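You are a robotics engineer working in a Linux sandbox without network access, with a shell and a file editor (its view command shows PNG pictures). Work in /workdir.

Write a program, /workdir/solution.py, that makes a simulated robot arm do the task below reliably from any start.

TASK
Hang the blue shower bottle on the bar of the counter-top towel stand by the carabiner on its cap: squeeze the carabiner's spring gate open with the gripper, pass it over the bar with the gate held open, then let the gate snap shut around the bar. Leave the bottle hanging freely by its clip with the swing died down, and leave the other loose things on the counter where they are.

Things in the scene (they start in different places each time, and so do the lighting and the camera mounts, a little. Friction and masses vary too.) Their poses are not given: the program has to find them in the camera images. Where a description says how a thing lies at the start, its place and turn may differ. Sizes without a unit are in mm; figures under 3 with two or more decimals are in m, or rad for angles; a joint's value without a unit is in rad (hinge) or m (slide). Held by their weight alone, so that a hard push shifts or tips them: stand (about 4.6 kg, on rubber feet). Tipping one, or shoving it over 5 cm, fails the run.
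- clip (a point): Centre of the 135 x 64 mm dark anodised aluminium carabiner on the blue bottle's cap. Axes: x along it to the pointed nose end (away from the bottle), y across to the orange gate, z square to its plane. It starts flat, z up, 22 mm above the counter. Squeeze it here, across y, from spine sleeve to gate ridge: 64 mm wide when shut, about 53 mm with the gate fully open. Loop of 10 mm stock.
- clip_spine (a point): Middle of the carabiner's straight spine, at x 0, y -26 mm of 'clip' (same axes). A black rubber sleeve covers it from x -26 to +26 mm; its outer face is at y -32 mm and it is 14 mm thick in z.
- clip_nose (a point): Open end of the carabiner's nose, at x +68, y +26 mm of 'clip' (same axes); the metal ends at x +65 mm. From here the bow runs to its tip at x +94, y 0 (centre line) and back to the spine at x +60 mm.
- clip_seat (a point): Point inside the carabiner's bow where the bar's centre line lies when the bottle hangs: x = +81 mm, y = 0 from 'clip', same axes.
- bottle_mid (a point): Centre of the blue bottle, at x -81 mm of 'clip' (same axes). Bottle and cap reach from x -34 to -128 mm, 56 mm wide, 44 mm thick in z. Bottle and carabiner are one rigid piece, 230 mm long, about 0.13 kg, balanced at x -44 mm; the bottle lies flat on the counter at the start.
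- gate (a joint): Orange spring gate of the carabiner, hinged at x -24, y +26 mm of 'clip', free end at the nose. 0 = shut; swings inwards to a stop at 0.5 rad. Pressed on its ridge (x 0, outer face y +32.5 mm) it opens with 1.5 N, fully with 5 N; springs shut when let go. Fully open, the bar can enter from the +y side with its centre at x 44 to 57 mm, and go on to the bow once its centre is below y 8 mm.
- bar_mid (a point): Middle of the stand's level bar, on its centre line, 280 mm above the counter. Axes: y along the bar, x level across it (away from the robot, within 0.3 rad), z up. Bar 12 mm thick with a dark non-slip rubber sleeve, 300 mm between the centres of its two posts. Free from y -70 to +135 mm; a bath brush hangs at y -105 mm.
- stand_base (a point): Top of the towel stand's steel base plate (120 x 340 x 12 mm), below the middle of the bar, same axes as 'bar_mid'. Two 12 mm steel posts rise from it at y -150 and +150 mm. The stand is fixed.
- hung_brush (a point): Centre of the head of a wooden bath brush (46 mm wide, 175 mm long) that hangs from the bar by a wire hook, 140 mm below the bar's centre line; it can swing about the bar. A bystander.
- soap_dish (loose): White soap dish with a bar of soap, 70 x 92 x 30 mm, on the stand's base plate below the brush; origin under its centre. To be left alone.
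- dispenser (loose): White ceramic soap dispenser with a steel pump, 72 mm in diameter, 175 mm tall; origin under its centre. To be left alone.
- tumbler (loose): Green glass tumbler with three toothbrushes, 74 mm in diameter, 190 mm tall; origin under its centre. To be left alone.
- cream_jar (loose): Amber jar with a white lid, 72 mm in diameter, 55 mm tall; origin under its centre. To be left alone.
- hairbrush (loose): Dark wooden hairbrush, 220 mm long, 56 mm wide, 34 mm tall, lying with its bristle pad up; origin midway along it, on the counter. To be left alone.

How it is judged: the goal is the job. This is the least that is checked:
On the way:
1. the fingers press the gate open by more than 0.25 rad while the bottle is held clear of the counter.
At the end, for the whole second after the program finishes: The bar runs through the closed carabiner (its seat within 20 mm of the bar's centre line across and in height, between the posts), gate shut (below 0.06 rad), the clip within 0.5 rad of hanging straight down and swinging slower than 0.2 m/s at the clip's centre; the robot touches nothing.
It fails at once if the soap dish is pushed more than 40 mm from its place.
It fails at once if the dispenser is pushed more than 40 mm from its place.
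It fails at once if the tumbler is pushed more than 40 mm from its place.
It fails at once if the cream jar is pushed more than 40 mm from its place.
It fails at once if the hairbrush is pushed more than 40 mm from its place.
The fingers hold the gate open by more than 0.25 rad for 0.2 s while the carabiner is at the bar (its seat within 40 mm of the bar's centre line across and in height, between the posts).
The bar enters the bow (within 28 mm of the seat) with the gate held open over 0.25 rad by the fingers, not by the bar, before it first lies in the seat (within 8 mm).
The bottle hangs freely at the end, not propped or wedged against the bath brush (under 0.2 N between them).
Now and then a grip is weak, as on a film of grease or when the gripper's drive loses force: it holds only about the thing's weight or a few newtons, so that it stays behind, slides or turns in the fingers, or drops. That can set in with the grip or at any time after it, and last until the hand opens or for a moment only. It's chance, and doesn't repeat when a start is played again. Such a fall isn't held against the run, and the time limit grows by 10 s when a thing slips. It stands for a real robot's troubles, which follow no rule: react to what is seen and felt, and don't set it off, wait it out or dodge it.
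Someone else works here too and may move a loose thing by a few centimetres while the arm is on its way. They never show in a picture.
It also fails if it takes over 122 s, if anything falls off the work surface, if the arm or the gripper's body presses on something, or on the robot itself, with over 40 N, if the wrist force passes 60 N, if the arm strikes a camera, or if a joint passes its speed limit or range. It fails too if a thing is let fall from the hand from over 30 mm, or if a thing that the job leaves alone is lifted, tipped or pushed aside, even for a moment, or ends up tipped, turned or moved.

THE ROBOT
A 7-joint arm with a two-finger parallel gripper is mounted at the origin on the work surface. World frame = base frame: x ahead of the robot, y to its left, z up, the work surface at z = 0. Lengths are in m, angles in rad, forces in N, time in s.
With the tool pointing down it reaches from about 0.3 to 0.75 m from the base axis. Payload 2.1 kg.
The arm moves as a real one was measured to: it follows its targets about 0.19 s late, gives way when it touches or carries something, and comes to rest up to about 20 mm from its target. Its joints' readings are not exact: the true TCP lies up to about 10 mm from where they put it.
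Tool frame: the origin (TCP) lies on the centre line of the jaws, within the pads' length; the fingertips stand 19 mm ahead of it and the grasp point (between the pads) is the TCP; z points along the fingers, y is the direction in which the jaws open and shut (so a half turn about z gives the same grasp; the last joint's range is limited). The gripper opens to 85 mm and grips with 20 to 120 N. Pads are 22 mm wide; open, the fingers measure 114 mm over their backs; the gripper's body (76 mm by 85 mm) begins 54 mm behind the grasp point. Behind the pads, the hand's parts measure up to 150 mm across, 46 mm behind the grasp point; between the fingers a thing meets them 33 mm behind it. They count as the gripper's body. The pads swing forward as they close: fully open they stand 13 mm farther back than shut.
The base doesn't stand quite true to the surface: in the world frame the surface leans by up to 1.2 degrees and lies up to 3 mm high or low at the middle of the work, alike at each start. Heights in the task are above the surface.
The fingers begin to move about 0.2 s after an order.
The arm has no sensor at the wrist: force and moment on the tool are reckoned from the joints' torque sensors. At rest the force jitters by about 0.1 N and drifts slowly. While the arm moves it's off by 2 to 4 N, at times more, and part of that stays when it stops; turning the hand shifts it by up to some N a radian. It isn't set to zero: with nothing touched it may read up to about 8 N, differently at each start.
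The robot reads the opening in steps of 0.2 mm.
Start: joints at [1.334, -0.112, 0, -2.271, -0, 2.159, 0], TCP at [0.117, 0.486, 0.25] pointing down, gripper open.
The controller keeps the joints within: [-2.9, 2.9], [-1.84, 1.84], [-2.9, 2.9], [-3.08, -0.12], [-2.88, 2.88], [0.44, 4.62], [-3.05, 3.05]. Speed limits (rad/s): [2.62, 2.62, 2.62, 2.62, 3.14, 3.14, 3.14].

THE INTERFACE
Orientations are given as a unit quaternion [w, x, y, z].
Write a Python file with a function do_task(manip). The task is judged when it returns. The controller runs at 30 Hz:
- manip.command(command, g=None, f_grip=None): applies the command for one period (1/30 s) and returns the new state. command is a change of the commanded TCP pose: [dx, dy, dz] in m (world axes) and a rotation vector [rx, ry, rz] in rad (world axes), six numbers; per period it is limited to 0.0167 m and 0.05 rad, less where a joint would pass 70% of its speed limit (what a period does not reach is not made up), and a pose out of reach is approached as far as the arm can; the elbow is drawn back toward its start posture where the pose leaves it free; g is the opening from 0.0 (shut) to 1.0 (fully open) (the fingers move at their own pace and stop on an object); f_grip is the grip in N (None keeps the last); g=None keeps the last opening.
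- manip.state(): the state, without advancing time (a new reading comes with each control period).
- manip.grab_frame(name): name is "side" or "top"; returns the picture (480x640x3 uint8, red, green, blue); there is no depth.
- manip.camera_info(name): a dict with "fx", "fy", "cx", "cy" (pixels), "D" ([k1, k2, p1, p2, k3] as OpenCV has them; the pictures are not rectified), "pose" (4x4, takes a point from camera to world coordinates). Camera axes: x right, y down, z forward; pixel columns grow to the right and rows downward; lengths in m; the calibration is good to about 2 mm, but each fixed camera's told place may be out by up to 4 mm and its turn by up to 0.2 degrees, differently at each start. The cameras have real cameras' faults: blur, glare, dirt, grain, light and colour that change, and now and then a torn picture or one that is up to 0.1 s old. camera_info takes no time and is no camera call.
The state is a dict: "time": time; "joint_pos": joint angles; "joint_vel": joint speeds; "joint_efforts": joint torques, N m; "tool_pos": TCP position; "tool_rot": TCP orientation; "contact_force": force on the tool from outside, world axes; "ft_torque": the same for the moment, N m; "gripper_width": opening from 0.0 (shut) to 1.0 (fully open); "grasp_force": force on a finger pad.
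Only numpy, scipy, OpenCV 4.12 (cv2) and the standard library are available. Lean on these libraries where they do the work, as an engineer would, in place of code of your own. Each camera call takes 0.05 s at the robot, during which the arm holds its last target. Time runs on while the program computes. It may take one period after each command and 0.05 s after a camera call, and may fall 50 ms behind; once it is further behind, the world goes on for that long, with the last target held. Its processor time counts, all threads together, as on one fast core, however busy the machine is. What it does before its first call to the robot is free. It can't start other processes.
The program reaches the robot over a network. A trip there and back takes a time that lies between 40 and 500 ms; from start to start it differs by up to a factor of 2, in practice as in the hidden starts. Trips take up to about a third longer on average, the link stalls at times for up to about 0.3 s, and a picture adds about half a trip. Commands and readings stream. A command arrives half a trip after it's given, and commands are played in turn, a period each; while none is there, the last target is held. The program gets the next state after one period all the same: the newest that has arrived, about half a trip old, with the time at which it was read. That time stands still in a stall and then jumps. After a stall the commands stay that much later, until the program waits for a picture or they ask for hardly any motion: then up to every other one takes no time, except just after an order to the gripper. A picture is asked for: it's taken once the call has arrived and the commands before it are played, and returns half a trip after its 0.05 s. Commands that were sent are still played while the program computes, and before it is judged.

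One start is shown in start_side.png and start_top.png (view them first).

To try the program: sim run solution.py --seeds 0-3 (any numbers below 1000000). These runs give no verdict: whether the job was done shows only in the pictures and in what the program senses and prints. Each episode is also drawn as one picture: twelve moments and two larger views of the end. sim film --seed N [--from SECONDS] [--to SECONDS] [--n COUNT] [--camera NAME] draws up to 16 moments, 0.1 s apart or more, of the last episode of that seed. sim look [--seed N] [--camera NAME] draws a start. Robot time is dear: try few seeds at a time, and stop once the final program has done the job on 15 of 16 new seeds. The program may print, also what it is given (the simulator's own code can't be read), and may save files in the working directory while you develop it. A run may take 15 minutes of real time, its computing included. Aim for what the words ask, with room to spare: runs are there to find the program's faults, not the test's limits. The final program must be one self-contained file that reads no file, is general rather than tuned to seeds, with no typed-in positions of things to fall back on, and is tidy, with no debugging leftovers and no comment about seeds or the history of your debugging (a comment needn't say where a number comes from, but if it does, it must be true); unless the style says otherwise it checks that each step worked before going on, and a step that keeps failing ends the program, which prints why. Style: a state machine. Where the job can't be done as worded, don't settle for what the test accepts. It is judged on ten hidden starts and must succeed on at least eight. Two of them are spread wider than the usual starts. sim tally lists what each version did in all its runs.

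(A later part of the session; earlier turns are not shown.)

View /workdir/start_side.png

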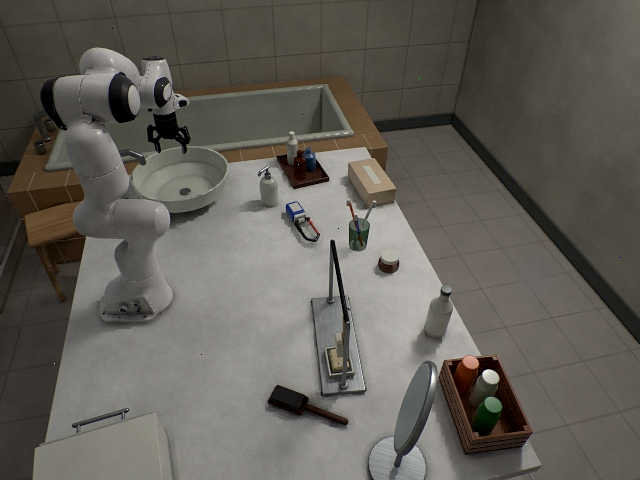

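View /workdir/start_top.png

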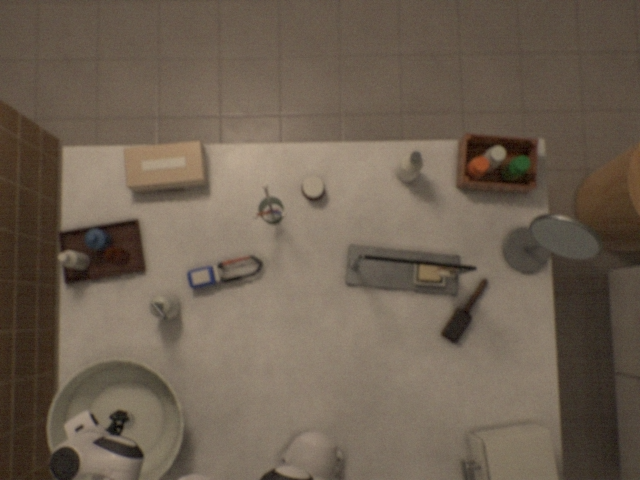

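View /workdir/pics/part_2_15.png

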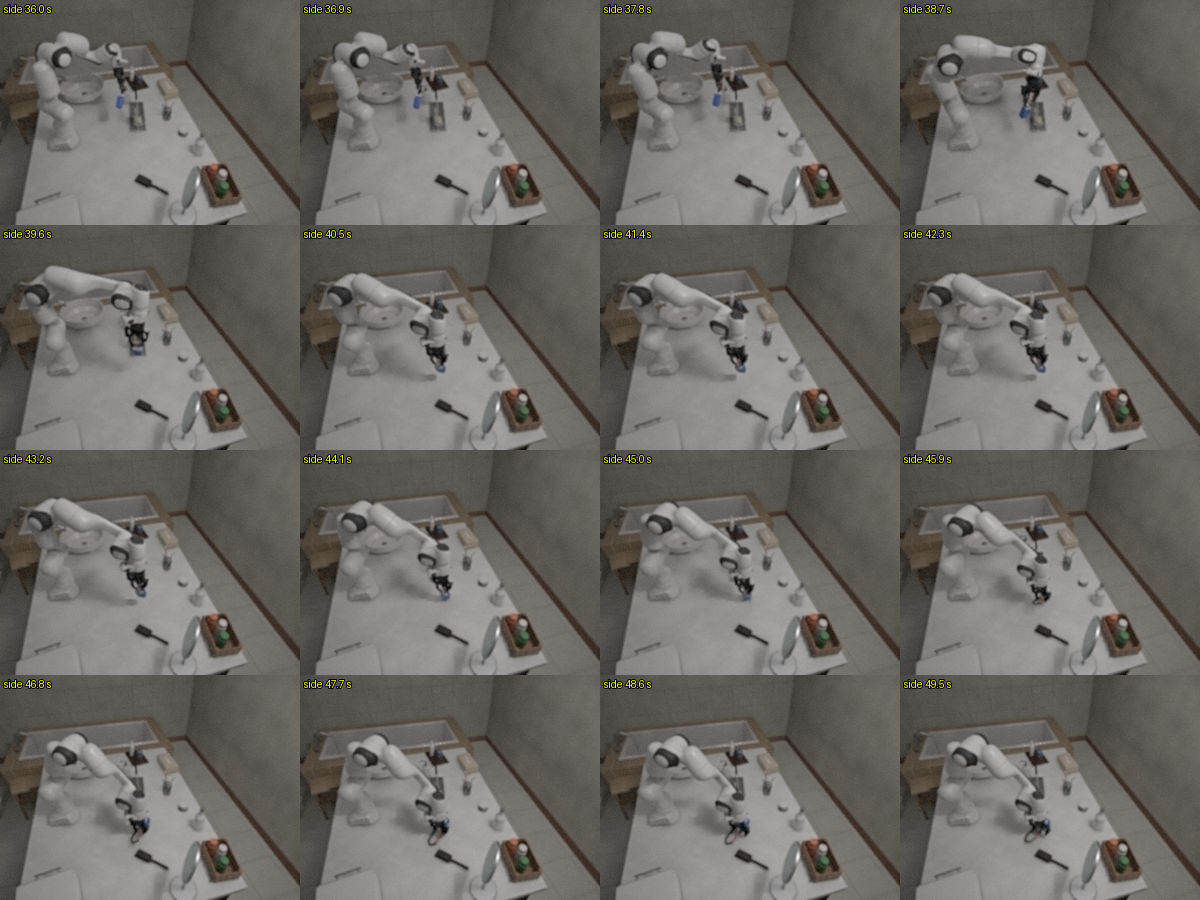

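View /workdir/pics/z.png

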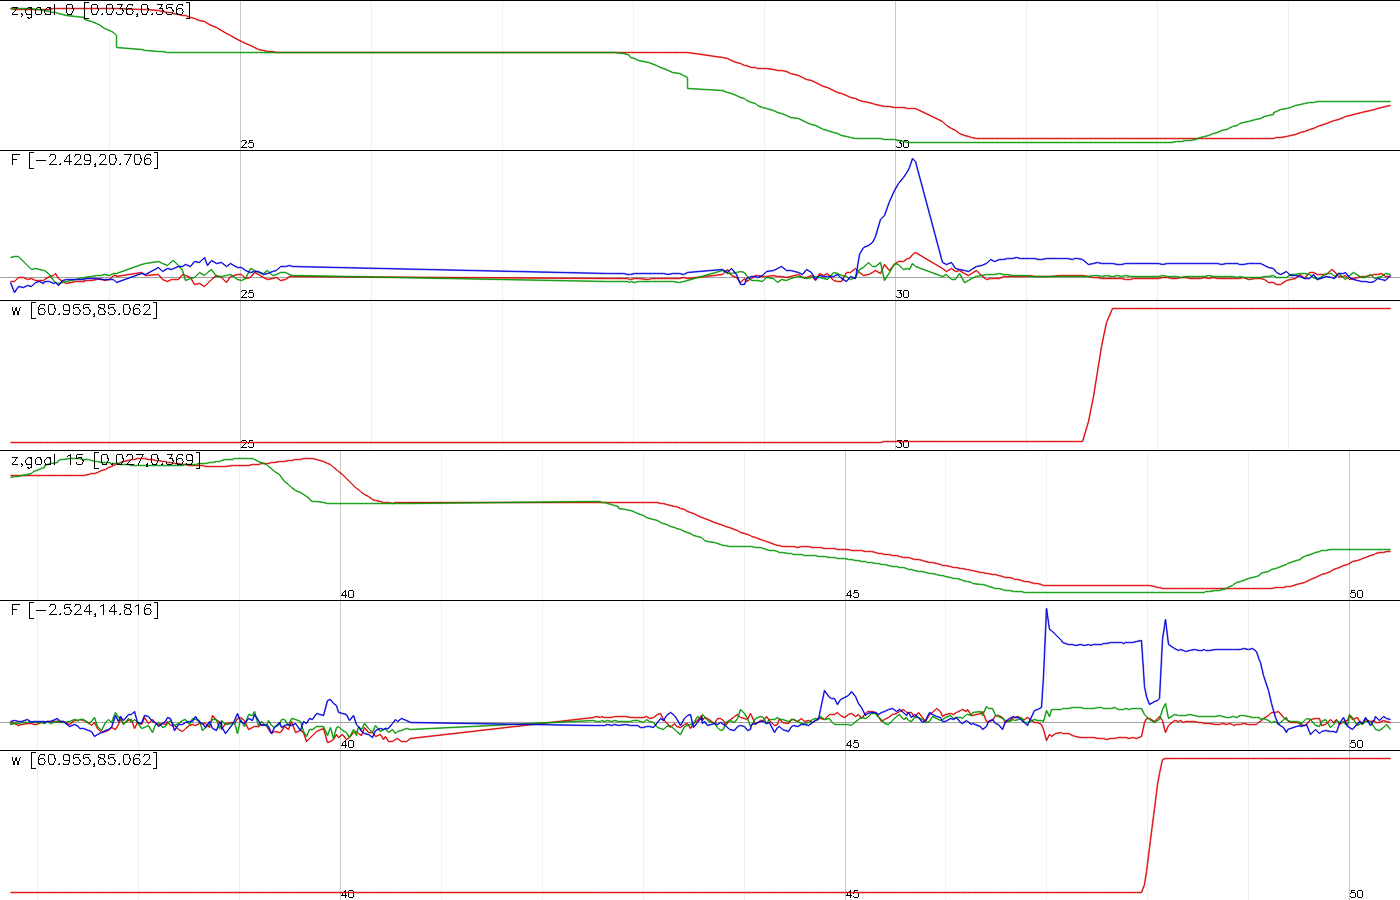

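```bash
cd /workdir; export OMP_NUM_THREADS=1 OPENBLAS_NUM_THREADS=1; python3 - <<'E'
s=open("solution.py").read()
def rep(a,b):
    global s
    assert a in s,a
    s=s.replace(a,b)
def between(a,b,new):
    global s
    i=s.index(a); j=s.index(b,i) if b else len(s)
    s=s[:i]+new+s[j:]
rep('''        self.total = (self.sampled(self.image) ** 2).sum() + 1e-6
        self.explained = 0.0
''','''        self.misfit = self.total = (self.sampled(self.image) ** 2).sum()
''')
rep("        self.explained = 1 - (error ** 2).sum() / self.total\n","        self.misfit = (error ** 2).sum()\n")
rep('''def fit(residual, spread''','''def explained(matches):
    """The share of the pictures' detail that the last compared model accounts for."""
    return sum(m.total - m.misfit for m in matches) / (sum(m.total for m in matches) + 100)


def fit(residual, spread''')
rep("return model(p), matches[1].explained","return model(p), explained(matches[1:])")
rep("    return match.explained\n","")
between("def spot_bottle(","def spot_bottle_near",'''def spot_bottle(views, hidden, rolls=(0,)):
    """The likeliest pose of the bottle anywhere on the counter, rolled by one of the given angles."""
    top = views[-1]
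    xs, ys = np.arange(.1, .9, .004), np.arange(-.7, .7, .004)
    blue = top.on_plane(detail(top.image[..., BLUE], 6).clip(.04) - .04, raised(COUNTER, .03), xs, ys)
    blue = cv2.GaussianBlur(blue, (0, 0), 8)
    cells = np.argwhere(blue == cv2.dilate(blue, np.ones((15, 15))))
    blobs = [pose(pos=(xs[i], ys[j], 0)) for j, i in cells[np.argsort(-blue[tuple(cells.T)])[:3]]]
    steps = np.arange(-4, 5) * .004
    about_body = motion(grid(steps, steps, [0], [0], [0], np.arange(0, 2 * np.pi, .07)))
    rests = [motion([.089, 0, CLIP_HEIGHT + .01 * abs(np.sin(roll)), roll, 0, 0]) for roll in rolls]
    poses = np.concatenate([COUNTER @ blob @ about_body @ rest for blob in blobs for rest in rests])
    return poses[bottle_scores(views, poses, hidden).sum(0).argmax()]


''')
between("def peaks(","class Match","")
between("def fit_lying(","def align_side",'''def fit_lying(views, clip, hidden, flat=True):
    """Refines the pose of the lying bottle; also returns how well it is seen.

    Unless it is known to lie flat, it may be propped up a little, as on the stand's plate.
    """
    matches = [Match(view, placed(clip, bottle_parts()), hidden) for view in views]
    free, spread = ([0, 1, 5], [.01, .01, .1]) if flat else (range(6), [.01, .01, .004, .04, .04, .1])

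    def model(p):
        return nudged(clip, p @ np.eye(6)[free])

    def residual(p):
        parts = placed(model(p), bottle_parts())
        return np.concatenate([m.residual(m.camera.depth_sorted(parts)) for m in matches])

    return model(fit(residual, spread)), explained(matches)


''')
rep('''    """Fits the hand with the bottle in it: the hand's shift, the grip, and how well it is seen.''','''    """Fits the hand with the bottle in it: the hand's shift, the grip, and how well each view sees it.''')
rep('''    score = bottle_scores(views, (pose(pos=p[:3]) @ tool @ grip)[None], hidden, gate).sum()
    return shift + p[:3], grip, score''','''    scores = bottle_scores(views, (pose(pos=p[:3]) @ tool @ grip)[None], hidden, gate)[:, 0]
    return shift + p[:3], grip, scores''')
# hanging options
between("@dataclass","    def key_poses",'''@dataclass
class Hanging:
    """One way to hang the clip.

    Place is along the bar.  Swing is the turn about the bar away from hanging straight, and twist
    the turn about the clip's length, both at release; they take the hand past the post, on the
    robot's side of the bar (+1) or the far side (-1).  Where the gate faces up, so that the clip
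    is threaded from below, a lean about its y axis keeps the hand off the bar meanwhile.
    """
    side: int
    place: float
    twist: float
    swing: float
    lean: float
    face_down: bool

    THREADING_SWING = 1.4

    def clip(self, stand, bar, lowered=0.0):
        """The clip's pose with the bar at `bar`, from threading (lowered 0) to release (1)."""
        threading = [self.THREADING_SWING, .35 if self.lean else max(self.twist, .5), self.lean]
        swing, twist, lean = (1 - lowered) * np.array(threading) + lowered * np.array([self.swing, self.twist, 0])
        rot = turn([0, self.side * swing, 0]) @ turn([0, 0, self.side * twist]) @ NOSE_UP @ turn([0, -lean, 0])
        if self.face_down:
            rot = rot @ FACE_DOWN[:3, :3]
        return stand @ pose(rot, (0, self.place, BAR_HEIGHT) - rot @ [*bar, 0] / 1000)

''')
between("    options = [Hanging","    tools = np.array",'''    options = [Hanging(side, *p, face_down) for side in sides for p in
               itertools.product((-.02, .01), (.2, .35, .5, .65), (.15, .3, .45, .6),
                                 (0,) if (side > 0) != face_down else (.15, .4))]
''')
rep(".1 * (not o.gate_below)",".05 * (o.lean > 0) - .2 * o.lean")
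rep("for tilt in (.2, 0, .35, -.2, -.4):","for tilt in (0, .15, -.2, .3, -.4):")
# several grips
rep("def room(self, q, width, grip=None):","def room(self, q, width, grips=()):")
rep('''        if grip is not None:
            body = box((-129, -34), (-28, 28), (-22, 22), 10)
            rooms.append(self.gap(frames[:, TOOL] @ grip, *body, self.spheres))
''','''        body = box((-129, -34), (-28, 28), (-22, 22), 10)
        rooms += [self.gap(frames[:, TOOL] @ grip, *body, self.spheres) for grip in grips]
''')
rep("def room_at(self, tools, width, grip=None):","def room_at(self, tools, width, grips=()):")
rep("self.room(q, width, grip), -5)","self.room(q, width, grips), -5)")
rep("SQUEEZED, grip)\n    q = q.reshape","SQUEEZED, [grip])\n    q = q.reshape")
rep("def plan_transit(start, goal, obstacles, width, grip=None):","def plan_transit(start, goal, obstacles, width, grips):")
rep("across]), width, grip)","across]), width, grips)")
rep("(.33, .38, .43, .48)","(.33, .38, .44, .5)")
rep("def travel(self, goal, grip=None, check=None):","def travel(self, goal, grips=(), check=None):")
rep("OPEN if grip is None else SQUEEZED, grip)","SQUEEZED if grips else OPEN, grips)")
rep("self.travel(self.tool_at(STAGE), self.grip,","self.travel(self.tool_at(STAGE), [self.grip],")
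rep("(np.cos(angle) - 1) + .003)","(np.cos(angle) - 1) + .01)")
rep('''# ---------------------------------------------------------------- moving
''','''def plan_tipping(clip, stand, obstacles):
    """The room and the tool poses to tip the bottle off its narrow side with the shut fingers."""
    plans = []
    for sign, yaw in itertools.product((1, -1), np.arange(4) * np.pi / 2):
        along, towards = clip[:3, 0], sign * np.cross(COUNTER[:3, 2], clip[:3, 0])
        rot = np.c_[along, np.cross(COUNTER[:3, 2], along), COUNTER[:3, 2]]
        shoulder = pose(rot, clip[:3, 3] - .055 * along + (0, 0, .035)) @ motion([0, 0, 0, 0, 0, yaw]) @ FACE_DOWN
        path = [pose(pos=across * towards + (0, 0, up)) @ shoulder
                for across, up in ((-.05, .06), (-.05, 0), (.005, 0), (.005, .06))]
        fallen = nudged(clip, np.r_[.05 * towards - (0, 0, .01), -sign * np.pi / 2 * along])
        plans.append((obstacles.room_at(path, 0)[0].min(), sign, fallen, path))
    best = [max((plan for plan in plans if plan[1] == sign), key=lambda plan: plan[0]) for sign in (1, -1)]
    rooms = [min(room, plan_grasp(fallen, stand, obstacles)[0]) for room, _, fallen, _ in best]
    choice = np.argmax([min(room, .8) + .1 * fallen[2, 2] for room, (_, _, fallen, _) in zip(rooms, best)])
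    return best[choice][0], best[choice][3]


# ---------------------------------------------------------------- moving
''')
rep('''        self.hold(self.lag / RATE + .6, opening=opening, grip_force=grip_force)
''','''        self.hold(self.lag / RATE + .4, opening=opening, grip_force=grip_force)
        for _ in range(10):
            before = self.width, self.state["time"]
            self.hold(.2)
            if abs(self.width - before[0]) < .0005 and self.state["time"] > before[1] + .1:
                return
''')
between("    def see_grip(","    def has_slipped",'''    def see_grip(self, droop_only=False):
        """Looks at the bottle in the hand and returns the grip, or None if it is not seen.

        With both views the hand's place is corrected too.  Under a downward hand, only the side
        camera sees the bottle, and only if it droops.
        """
        arm = self.arm
        views = [arm.picture(self.cameras[0])] if droop_only else self.look()
        shift, grip, scores = fit_held(views, arm.tool, arm.width, self.grip,
                                       self.stand_parts() + arm.link_parts()[:-2])
        if scores.mean() < .22:
            return None
        if not droop_only:
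            arm.add_shift(shift)
        return grip

''')
rep("spot_bottle(top, self.stand_parts())","spot_bottle([top], self.stand_parts())")
rep('''        if seen < .5:
            raise Trouble("the bottle is no longer''','''        if seen < .4:
            raise Trouble("the bottle is no longer''')
between("    def straddle(","    # States: hanging it",'''    def straddle(self):
        """Lowers the open fingers either side of the clip."""
        arm, goal = self.arm, self.grasp_pose()
        arm.zero_force()
        arm.glide([raised(goal, .08), raised(goal, .03)], .1, check=self.check_force)
        arm.settle(.003, 1.2, self.check_force)
        arm.zero_force()
        arm.glide([goal], .04, check=self.check_force)
        return self.grasp if self.felt_counter else self.feel_counter

    def feel_counter(self):
        """Touches the counter: the side camera cannot tell where along its line of sight the hand is."""
        arm = self.arm
        arm.glide([raised(arm.goal, -.04)], .018, trim=False, check=lambda: arm.push[2] > arm.CONTACT)
        arm.catch_up()
        height = apply(inv(COUNTER) @ arm.tool, OPEN_FINGERTIPS)[:, 2].min()
        if arm.push[2] < 2.5 or abs(height) > .016:
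            raise Trouble(f"the fingers stopped {height * 1000:.0f} mm above the counter")
        sight_line = arm.tool[:3, 3] - self.cameras[0].eye
        arm.add_shift(-height * sight_line / sight_line[2])
        self.felt_counter = True
        goal = self.grasp_pose()
        arm.glide([raised(arm.goal, goal[2, 3] - arm.goal[2, 3]), goal], .06, trim=False)
        return self.grasp

    def grasp(self):
        arm = self.arm
        if arm.settle(.002, 2, lambda: self.check_force(25)) > .007:
            raise Trouble("the fingers did not get to the carabiner's middle")
        arm.zero_force()
        arm.move_fingers(0.0, FIRM_GRIP)
        self.check_grip(25)
        self.grip = nominal_grip(self.tilt, self.turned, self.face_down)
        self.hanging = plan_hanging(self.stand, self.obstacles, self.grip, self.face_down)[0]
        return self.carry

''')
rep("        self.hanging = None\n","        self.hanging = None\n        self.felt_counter = False\n")
rep("self.straddle: self.rise, self.grasp","self.straddle: self.rise, self.feel_counter: self.rise, self.tip_over: self.park,\n                    self.grasp")
between("        near = norm(pose_error(place","    def park(",'''        near = norm(pose_error(place, arm.goal)[:2]) < .03
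        drooping = self.grip @ motion([0, 0, 0, 0, 1.2 if self.face_down else -1.2, 0])
        self.travel(raised(place, arm.goal[2, 3] - place[2, 3] if near else .23), [self.grip, drooping], check)
        grip = None if self.hand_empty() else self.see_grip(droop_only=True)
        if self.hand_empty():
            return self.check_hold
        path = plan_laying_down(place, self.clip, self.grip if grip is None else grip)
        arm.zero_force()
        arm.glide([raised(path[0], .02)], .1, trim=False, check=lambda: arm.push[2] > 6)
        arm.step(arm.goal, grip_force=LIGHT_GRIP)
        arm.glide(path, .06, trim=False, check=lambda: norm(arm.push) > 18)
        arm.catch_up()
        return self.rise

    def tip_over(self):
        """Pushes the bottle over when it has come to rest on its narrow side."""
        arm = self.arm
        room, path = plan_tipping(self.clip, self.stand, self.obstacles)
        if room < 0:
            raise Trouble("there is no room to tip the bottle off its side")
        arm.step(arm.goal, opening=0.0, grip_force=LIGHT_GRIP)
        self.travel(path[0])
        arm.zero_force()
        arm.glide(path[1:3], .05, check=self.check_force)
        arm.glide(path[3:], .1, check=self.check_force)
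        return self.park

''')
rep('''        """Takes the arm out of the cameras' way."""
''','''        """Takes the empty hand out of the cameras' way."""
''')
rep('''        self.travel(raised(link_frames(HOME)[0, TOOL], .08))
''','''        self.travel(raised(link_frames(HOME)[0, TOOL], .08))
        self.arm.step(self.arm.goal, opening=1.0)
''')
between("        clip, seen = fit_lying(views, spot_bottle(views[1]","\n\ndef do_task",'''        clip = spot_bottle(views, hidden, np.arange(4) * np.pi / 2)
        clip, seen = fit_lying(views, clip, hidden, flat=False)
        if seen < .5:
            raise Trouble("the bottle is not seen lying on the counter")
        self.clip = clip
        return self.approach if abs(clip[2, 2]) > .7 else self.tip_over
''')
open("solution.py","w").write(s)
w=open("wrap.py").read().replace('score {r[2]:.2f}','score {(r[2]*100).round()}').replace("straddle grasp","straddle feel_counter tip_over grasp").replace("up {r[0][2,2]:.0f}","up {r[0][2,2]:.2f}"); open("wrap.py","w").write(w)
w=open("t_plan.py").read().replace("h,f\"{r:.2f}\",q","tuple(vars(h).values()),f\"{r:.2f}\""); open("t_plan.py","w").write(w)
w=open("show.py").read()
w=w.replace('''def load(seed):
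    L=pickle.load(open(f"logs/r{seed}.pkl","rb")); return L''','''def load(seed):
    L=pickle.load(open(f"logs/r{seed}.pkl","rb")); return L
def setup(L):
    cams=[Camera(c,L["info"][c]) for c in("side","top")]; s=[n for n in L["notes"] if n[0]=="survey"][-1]
    for c,Q in zip(cams,s[5]["cams"]):
        c.pose=Q; view=View(c,[f[1] for f in L["frames"][s[3]:s[4]] if f[0]==c.name][0])
        c.backdrop=np.where(c.mask(placed(s[5]["clip"],bottle_parts()),grow=4)[...,None],cv2.blur(view.image,(61,61)),view.image)
    return cams
def views_of(L,cams,n):
    fr=L["frames"][n[3]:n[4]]
    return [View(c,[f[1] for f in fr if f[0]==c.name][0]) for c in cams if any(f[0]==c.name for f in fr)],fr[min(1,len(fr)-1)][2]
def hides(s,st):
    F=link_frames(st["joint_pos"])[0]; T=pose(pos=s["shift"])@tp(st)
    return placed(s["stand"],STAND[2:]+BRUSH),[("arm",apply(F[l],p)+s["shift"],r) for l,p,r in ARM_SOLIDS],placed(T,hand_parts(st["gripper_width"]*.085)),T''')
open("show.py","w").write(w)
E
python3 t_plan.py; cat > a9.py <<'E'
from show import *
for seed in "0 2 11 15".split():
    L=load(seed); cams=setup(L)
    for n in L["notes"][:-1]:
        if n[4]==n[3] or n[0] not in("search","sight","put_down"): continue
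        V,st=views_of(L,cams,n); s=n[5]; a,b,c,T=hides(s,st); t=time.process_time()
        if n[0]=="search":
            clip,seen=fit_lying(V,spot_bottle(V,a+b+c,np.arange(4)*np.pi/2),a+b+c,False); print(seed,n[0],seen,clip[:3,3],clip[2,:3],time.process_time()-t)
            if abs(clip[2,2])<.7:
                O=Obstacles(s["stand"],[]); t=time.process_time(); r,p=plan_tipping(clip,s["stand"],O); print(r,np.array(p)[:,:3,3].ravel(),time.process_time()-t)
        if n[0]=="sight": clip,seen=fit_lying(V,spot_bottle_near(V,s["clip"],a+b+c),a+b+c); print(seed,n[0],seen,time.process_time()-t)
        if n[0]=="put_down":
            d,g,sc=fit_held(V[:1],T,st["gripper_width"]*.085,s["grip"],a+b[:-2]); print(seed,n[0],sc,d,pose_error(inv(s["grip"])@g,np.eye(4)),time.process_time()-t)
E
python3 a9.py
```

```text
0 room 1.07 tilt 0 True (-1, -0.02, 0.65, 0.3, 0.15, 0) 1.07 top 0.33 0.84 0.09 0.01
1 room 1.09 tilt 0 False (1, -0.02, 0.65, 0.3, 0, 0) 1.09 top 0.38 0.19 0.09 0.02
2 room 0.93 tilt 0 False (1, -0.02, 0.65, 0.3, 0, 0) 0.93 top 0.38 0.19 0.09 0.02
3 room 1.09 tilt 0 False (1, -0.02, 0.65, 0.15, 0, 0) 1.09 top 0.39 0.17 0.08 0.01
4 room 1.08 tilt 0 False (1, -0.02, 0.65, 0.45, 0, 0) 1.08 top 0.33 0.90 0.08 0.01
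5 room 0.94 tilt 0 False (1, -0.02, 0.65, 0.15, 0, 0) 0.94 top 0.38 0.18 0.09 0.02
6 room 0.87 tilt 0 False (1, -0.02, 0.35, 0.6, 0, 0) 0.87 top 0.48 0.82 0.09 0.02
7 room 0.79 tilt 0 False (1, -0.02, 0.65, 0.15, 0, 0) 1.09 top 0.34 0.19 0.09 0.10
8 room 1.09 tilt 0 False (1, -0.02, 0.65, 0.15, 0, 0) 1.09 top 0.33 0.18 0.08 0.01
9 room 0.68 tilt 0 False (1, -0.02, 0.5, 0.3, 0, 0) 0.68 top 0.5 0.38 0.08 0.09
10 room 1.09 tilt 0 False (1, -0.02, 0.65, 0.15, 0, 0) 1.09 top 0.38 0.18 0.08 0.01
11 room 0.68 tilt 0 False (1, -0.02, 0.35, 0.6, 0, 0) 0.68 top 0.44 0.90 0.09 0.02
12 room 1.10 tilt 0 False (1, -0.02, 0.5, 0.6, 0, 0) 1.10 top 0.38 0.93 0.09 0.02
13 room 0.92 tilt 0 False (1, -0.02, 0.5, 0.3, 0, 0) 0.92 top 0.41 0.19 0.09 0.02
14 room 1.09 tilt 0 False (1, -0.02, 0.65, 0.15, 0, 0) 1.09 top 0.39 0.19 0.09 0.09
15 room 0.96 tilt 0 False (1, -0.02, 0.65, 0.45, 0, 0) 0.96 top 0.38 0.93 0.09 0.02
16 room 0.99 tilt 0 False (1, -0.02, 0.65, 0.15, 0, 0) 1.09 top 0.33 0.19 0.09 0.04
17 room 1.09 tilt 0 False (1, -0.02, 0.65, 0.15, 0, 0) 1.09 top 0.33 0.20 0.09 0.01
0 room 0.92 tilt 0 True (-1, -0.02, 0.5, 0.3, 0, 1) 0.92 top 0.33 0.19 0.09 0.01
1 room 0.88 tilt 0 False (1, -0.02, 0.65, 0.3, 0.4, 1) 0.88 top 0.38 0.95 0.09 0.02
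2 room 0.93 tilt 0 False (1, -0.02, 0.65, 0.45, 0.4, 1) 0.93 top 0.44 0.94 0.09 0.02
3 room 0.93 tilt 0 False (1, -0.02, 0.65, 0.15, 0.4, 1) 0.93 top 0.41 0.95 0.09 0.02
4 room 0.90 tilt 0.15 False (1, -0.02, 0.65, 0.6, 0.4, 1) 0.90 top 0.33 0.94 0.09 0.01
5 room 0.93 tilt 0 False (1, -0.02, 0.65, 0.3, 0.4, 1) 0.93 top 0.38 0.93 0.09 0.02
6 room 0.89 tilt 0 True (-1, -0.02, 0.5, 0.3, 0, 1) 0.89 top 0.33 0.18 0.09 0.01
7 room 0.79 tilt 0 True (-1, -0.02, 0.5, 0.3, 0, 1) 0.92 top 0.33 0.57 0.09 0.07
8 room 0.93 tilt 0 False (1, -0.02, 0.65, 0.15, 0.4, 1) 0.93 top 0.33 0.95 0.09 0.01
9 room 0.65 tilt 0 True (-1, -0.02, 0.5, 0.3, 0, 1) 0.92 top 0.33 0.42 0.09 0.10
10 room 0.93 tilt 0 False (1, -0.02, 0.65, 0.15, 0.4, 1) 0.93 top 0.38 0.98 0.09 0.02
11 room -0.18 tilt -0.4 False (1, 0.01, 0.65, 0.15, 0.4, 1) -0.18 top 0.44 0.92 0.09 0.05
12 room 0.65 tilt -0.2 True (1, -0.02, 0.65, 0.15, 0.4, 1) 0.65 top 0.44 0.93 0.09 0.02
13 room 0.92 tilt 0 True (-1, -0.02, 0.5, 0.3, 0, 1) 0.92 top 0.33 0.19 0.09 0.01
14 room 0.93 tilt 0 False (1, -0.02, 0.65, 0.15, 0.4, 1) 0.93 top 0.43 0.95 0.10 0.10
15 room 0.80 tilt 0 False (1, -0.02, 0.65, 0.45, 0.4, 1) 0.80 top 0.38 1.00 0.09 0.02
16 room 0.93 tilt 0 False (1, -0.02, 0.65, 0.15, 0.4, 1) 0.93 top 0.33 0.95 0.09 0.01
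17 room 0.93 tilt 0 False (1, -0.02, 0.65, 0.15, 0.4, 1) 0.93 top 0.33 0.76 0.09 0.01
0 sight 0.8509060082137057 0.21114159999999993
0 put_down [0.449] [ 0.003  0.007 -0.003] [ 0.004 -0.001 -0.007  0.078 -1.322  0.026] 0.5144650199999999
0 sight 0.849842161510385 0.17286789999999996
2 sight 0.8078391916907781 0.20335272000000004
2 search 0.7427183289481807 [ 0.378 -0.097  0.033] [ 0.037 -0.999 -0.02 ] 1.20199259
2.0319735595414494 [ 0.444 -0.062  0.125  0.444 -0.062  0.065  0.393 -0.043  0.066  0.393 -0.043  0.126] 1.1162950889999999
2 search 0.7277651765774716 [ 0.379 -0.097  0.034] [ 0.041 -0.999 -0.02 ] 1.1519665999999997
2.038279474307947 [ 0.444 -0.063  0.126  0.444 -0.063  0.066  0.393 -0.044  0.067  0.393 -0.044  0.127] 1.12628358
2 search 0.7250043817218 [ 0.379 -0.097  0.034] [ 0.04  -0.999 -0.022] 1.114031369
2.0373209398709236 [ 0.444 -0.063  0.126  0.444 -0.063  0.066  0.393 -0.044  0.067  0.393 -0.044  0.127] 1.1109296099999995
2 search 0.7241787592586336 [ 0.379 -0.097  0.034] [ 0.041 -0.999 -0.02 ] 1.1051404999999992
2.0378852822379327 [ 0.444 -0.063  0.126  0.444 -0.063  0.066  0.393 -0.044  0.067  0.393 -0.044  0.127] 1.1085730799999993
11 sight 0.8060926449349876 0.18034259999999946
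11 search 0.8262566044198779 [ 0.551 -0.113  0.023] [-0.     0.012 -1.   ] 0.9867671500000004
11 search 0.8193790881519672 [ 0.551 -0.113  0.023] [-0.001  0.007 -1.   ] 0.9603671800000004
11 search 0.8239337041163503 [ 0.551 -0.113  0.023] [-0.001  0.01  -1.   ] 0.9725019600000007
11 search 0.8299703793047876 [ 0.551 -0.113  0.023] [ 0.001  0.007 -1.   ] 0.9350462789999998
15 sight 0.8438741756452919 0.22264807999999903
15 put_down [0.617] [ 0.     0.003 -0.004] [ 0.009 -0.001  0.003  0.094 -1.245  0.057] 0.3809350499999997
15 sight 0.8215539895248538 0.24236700999999883
```

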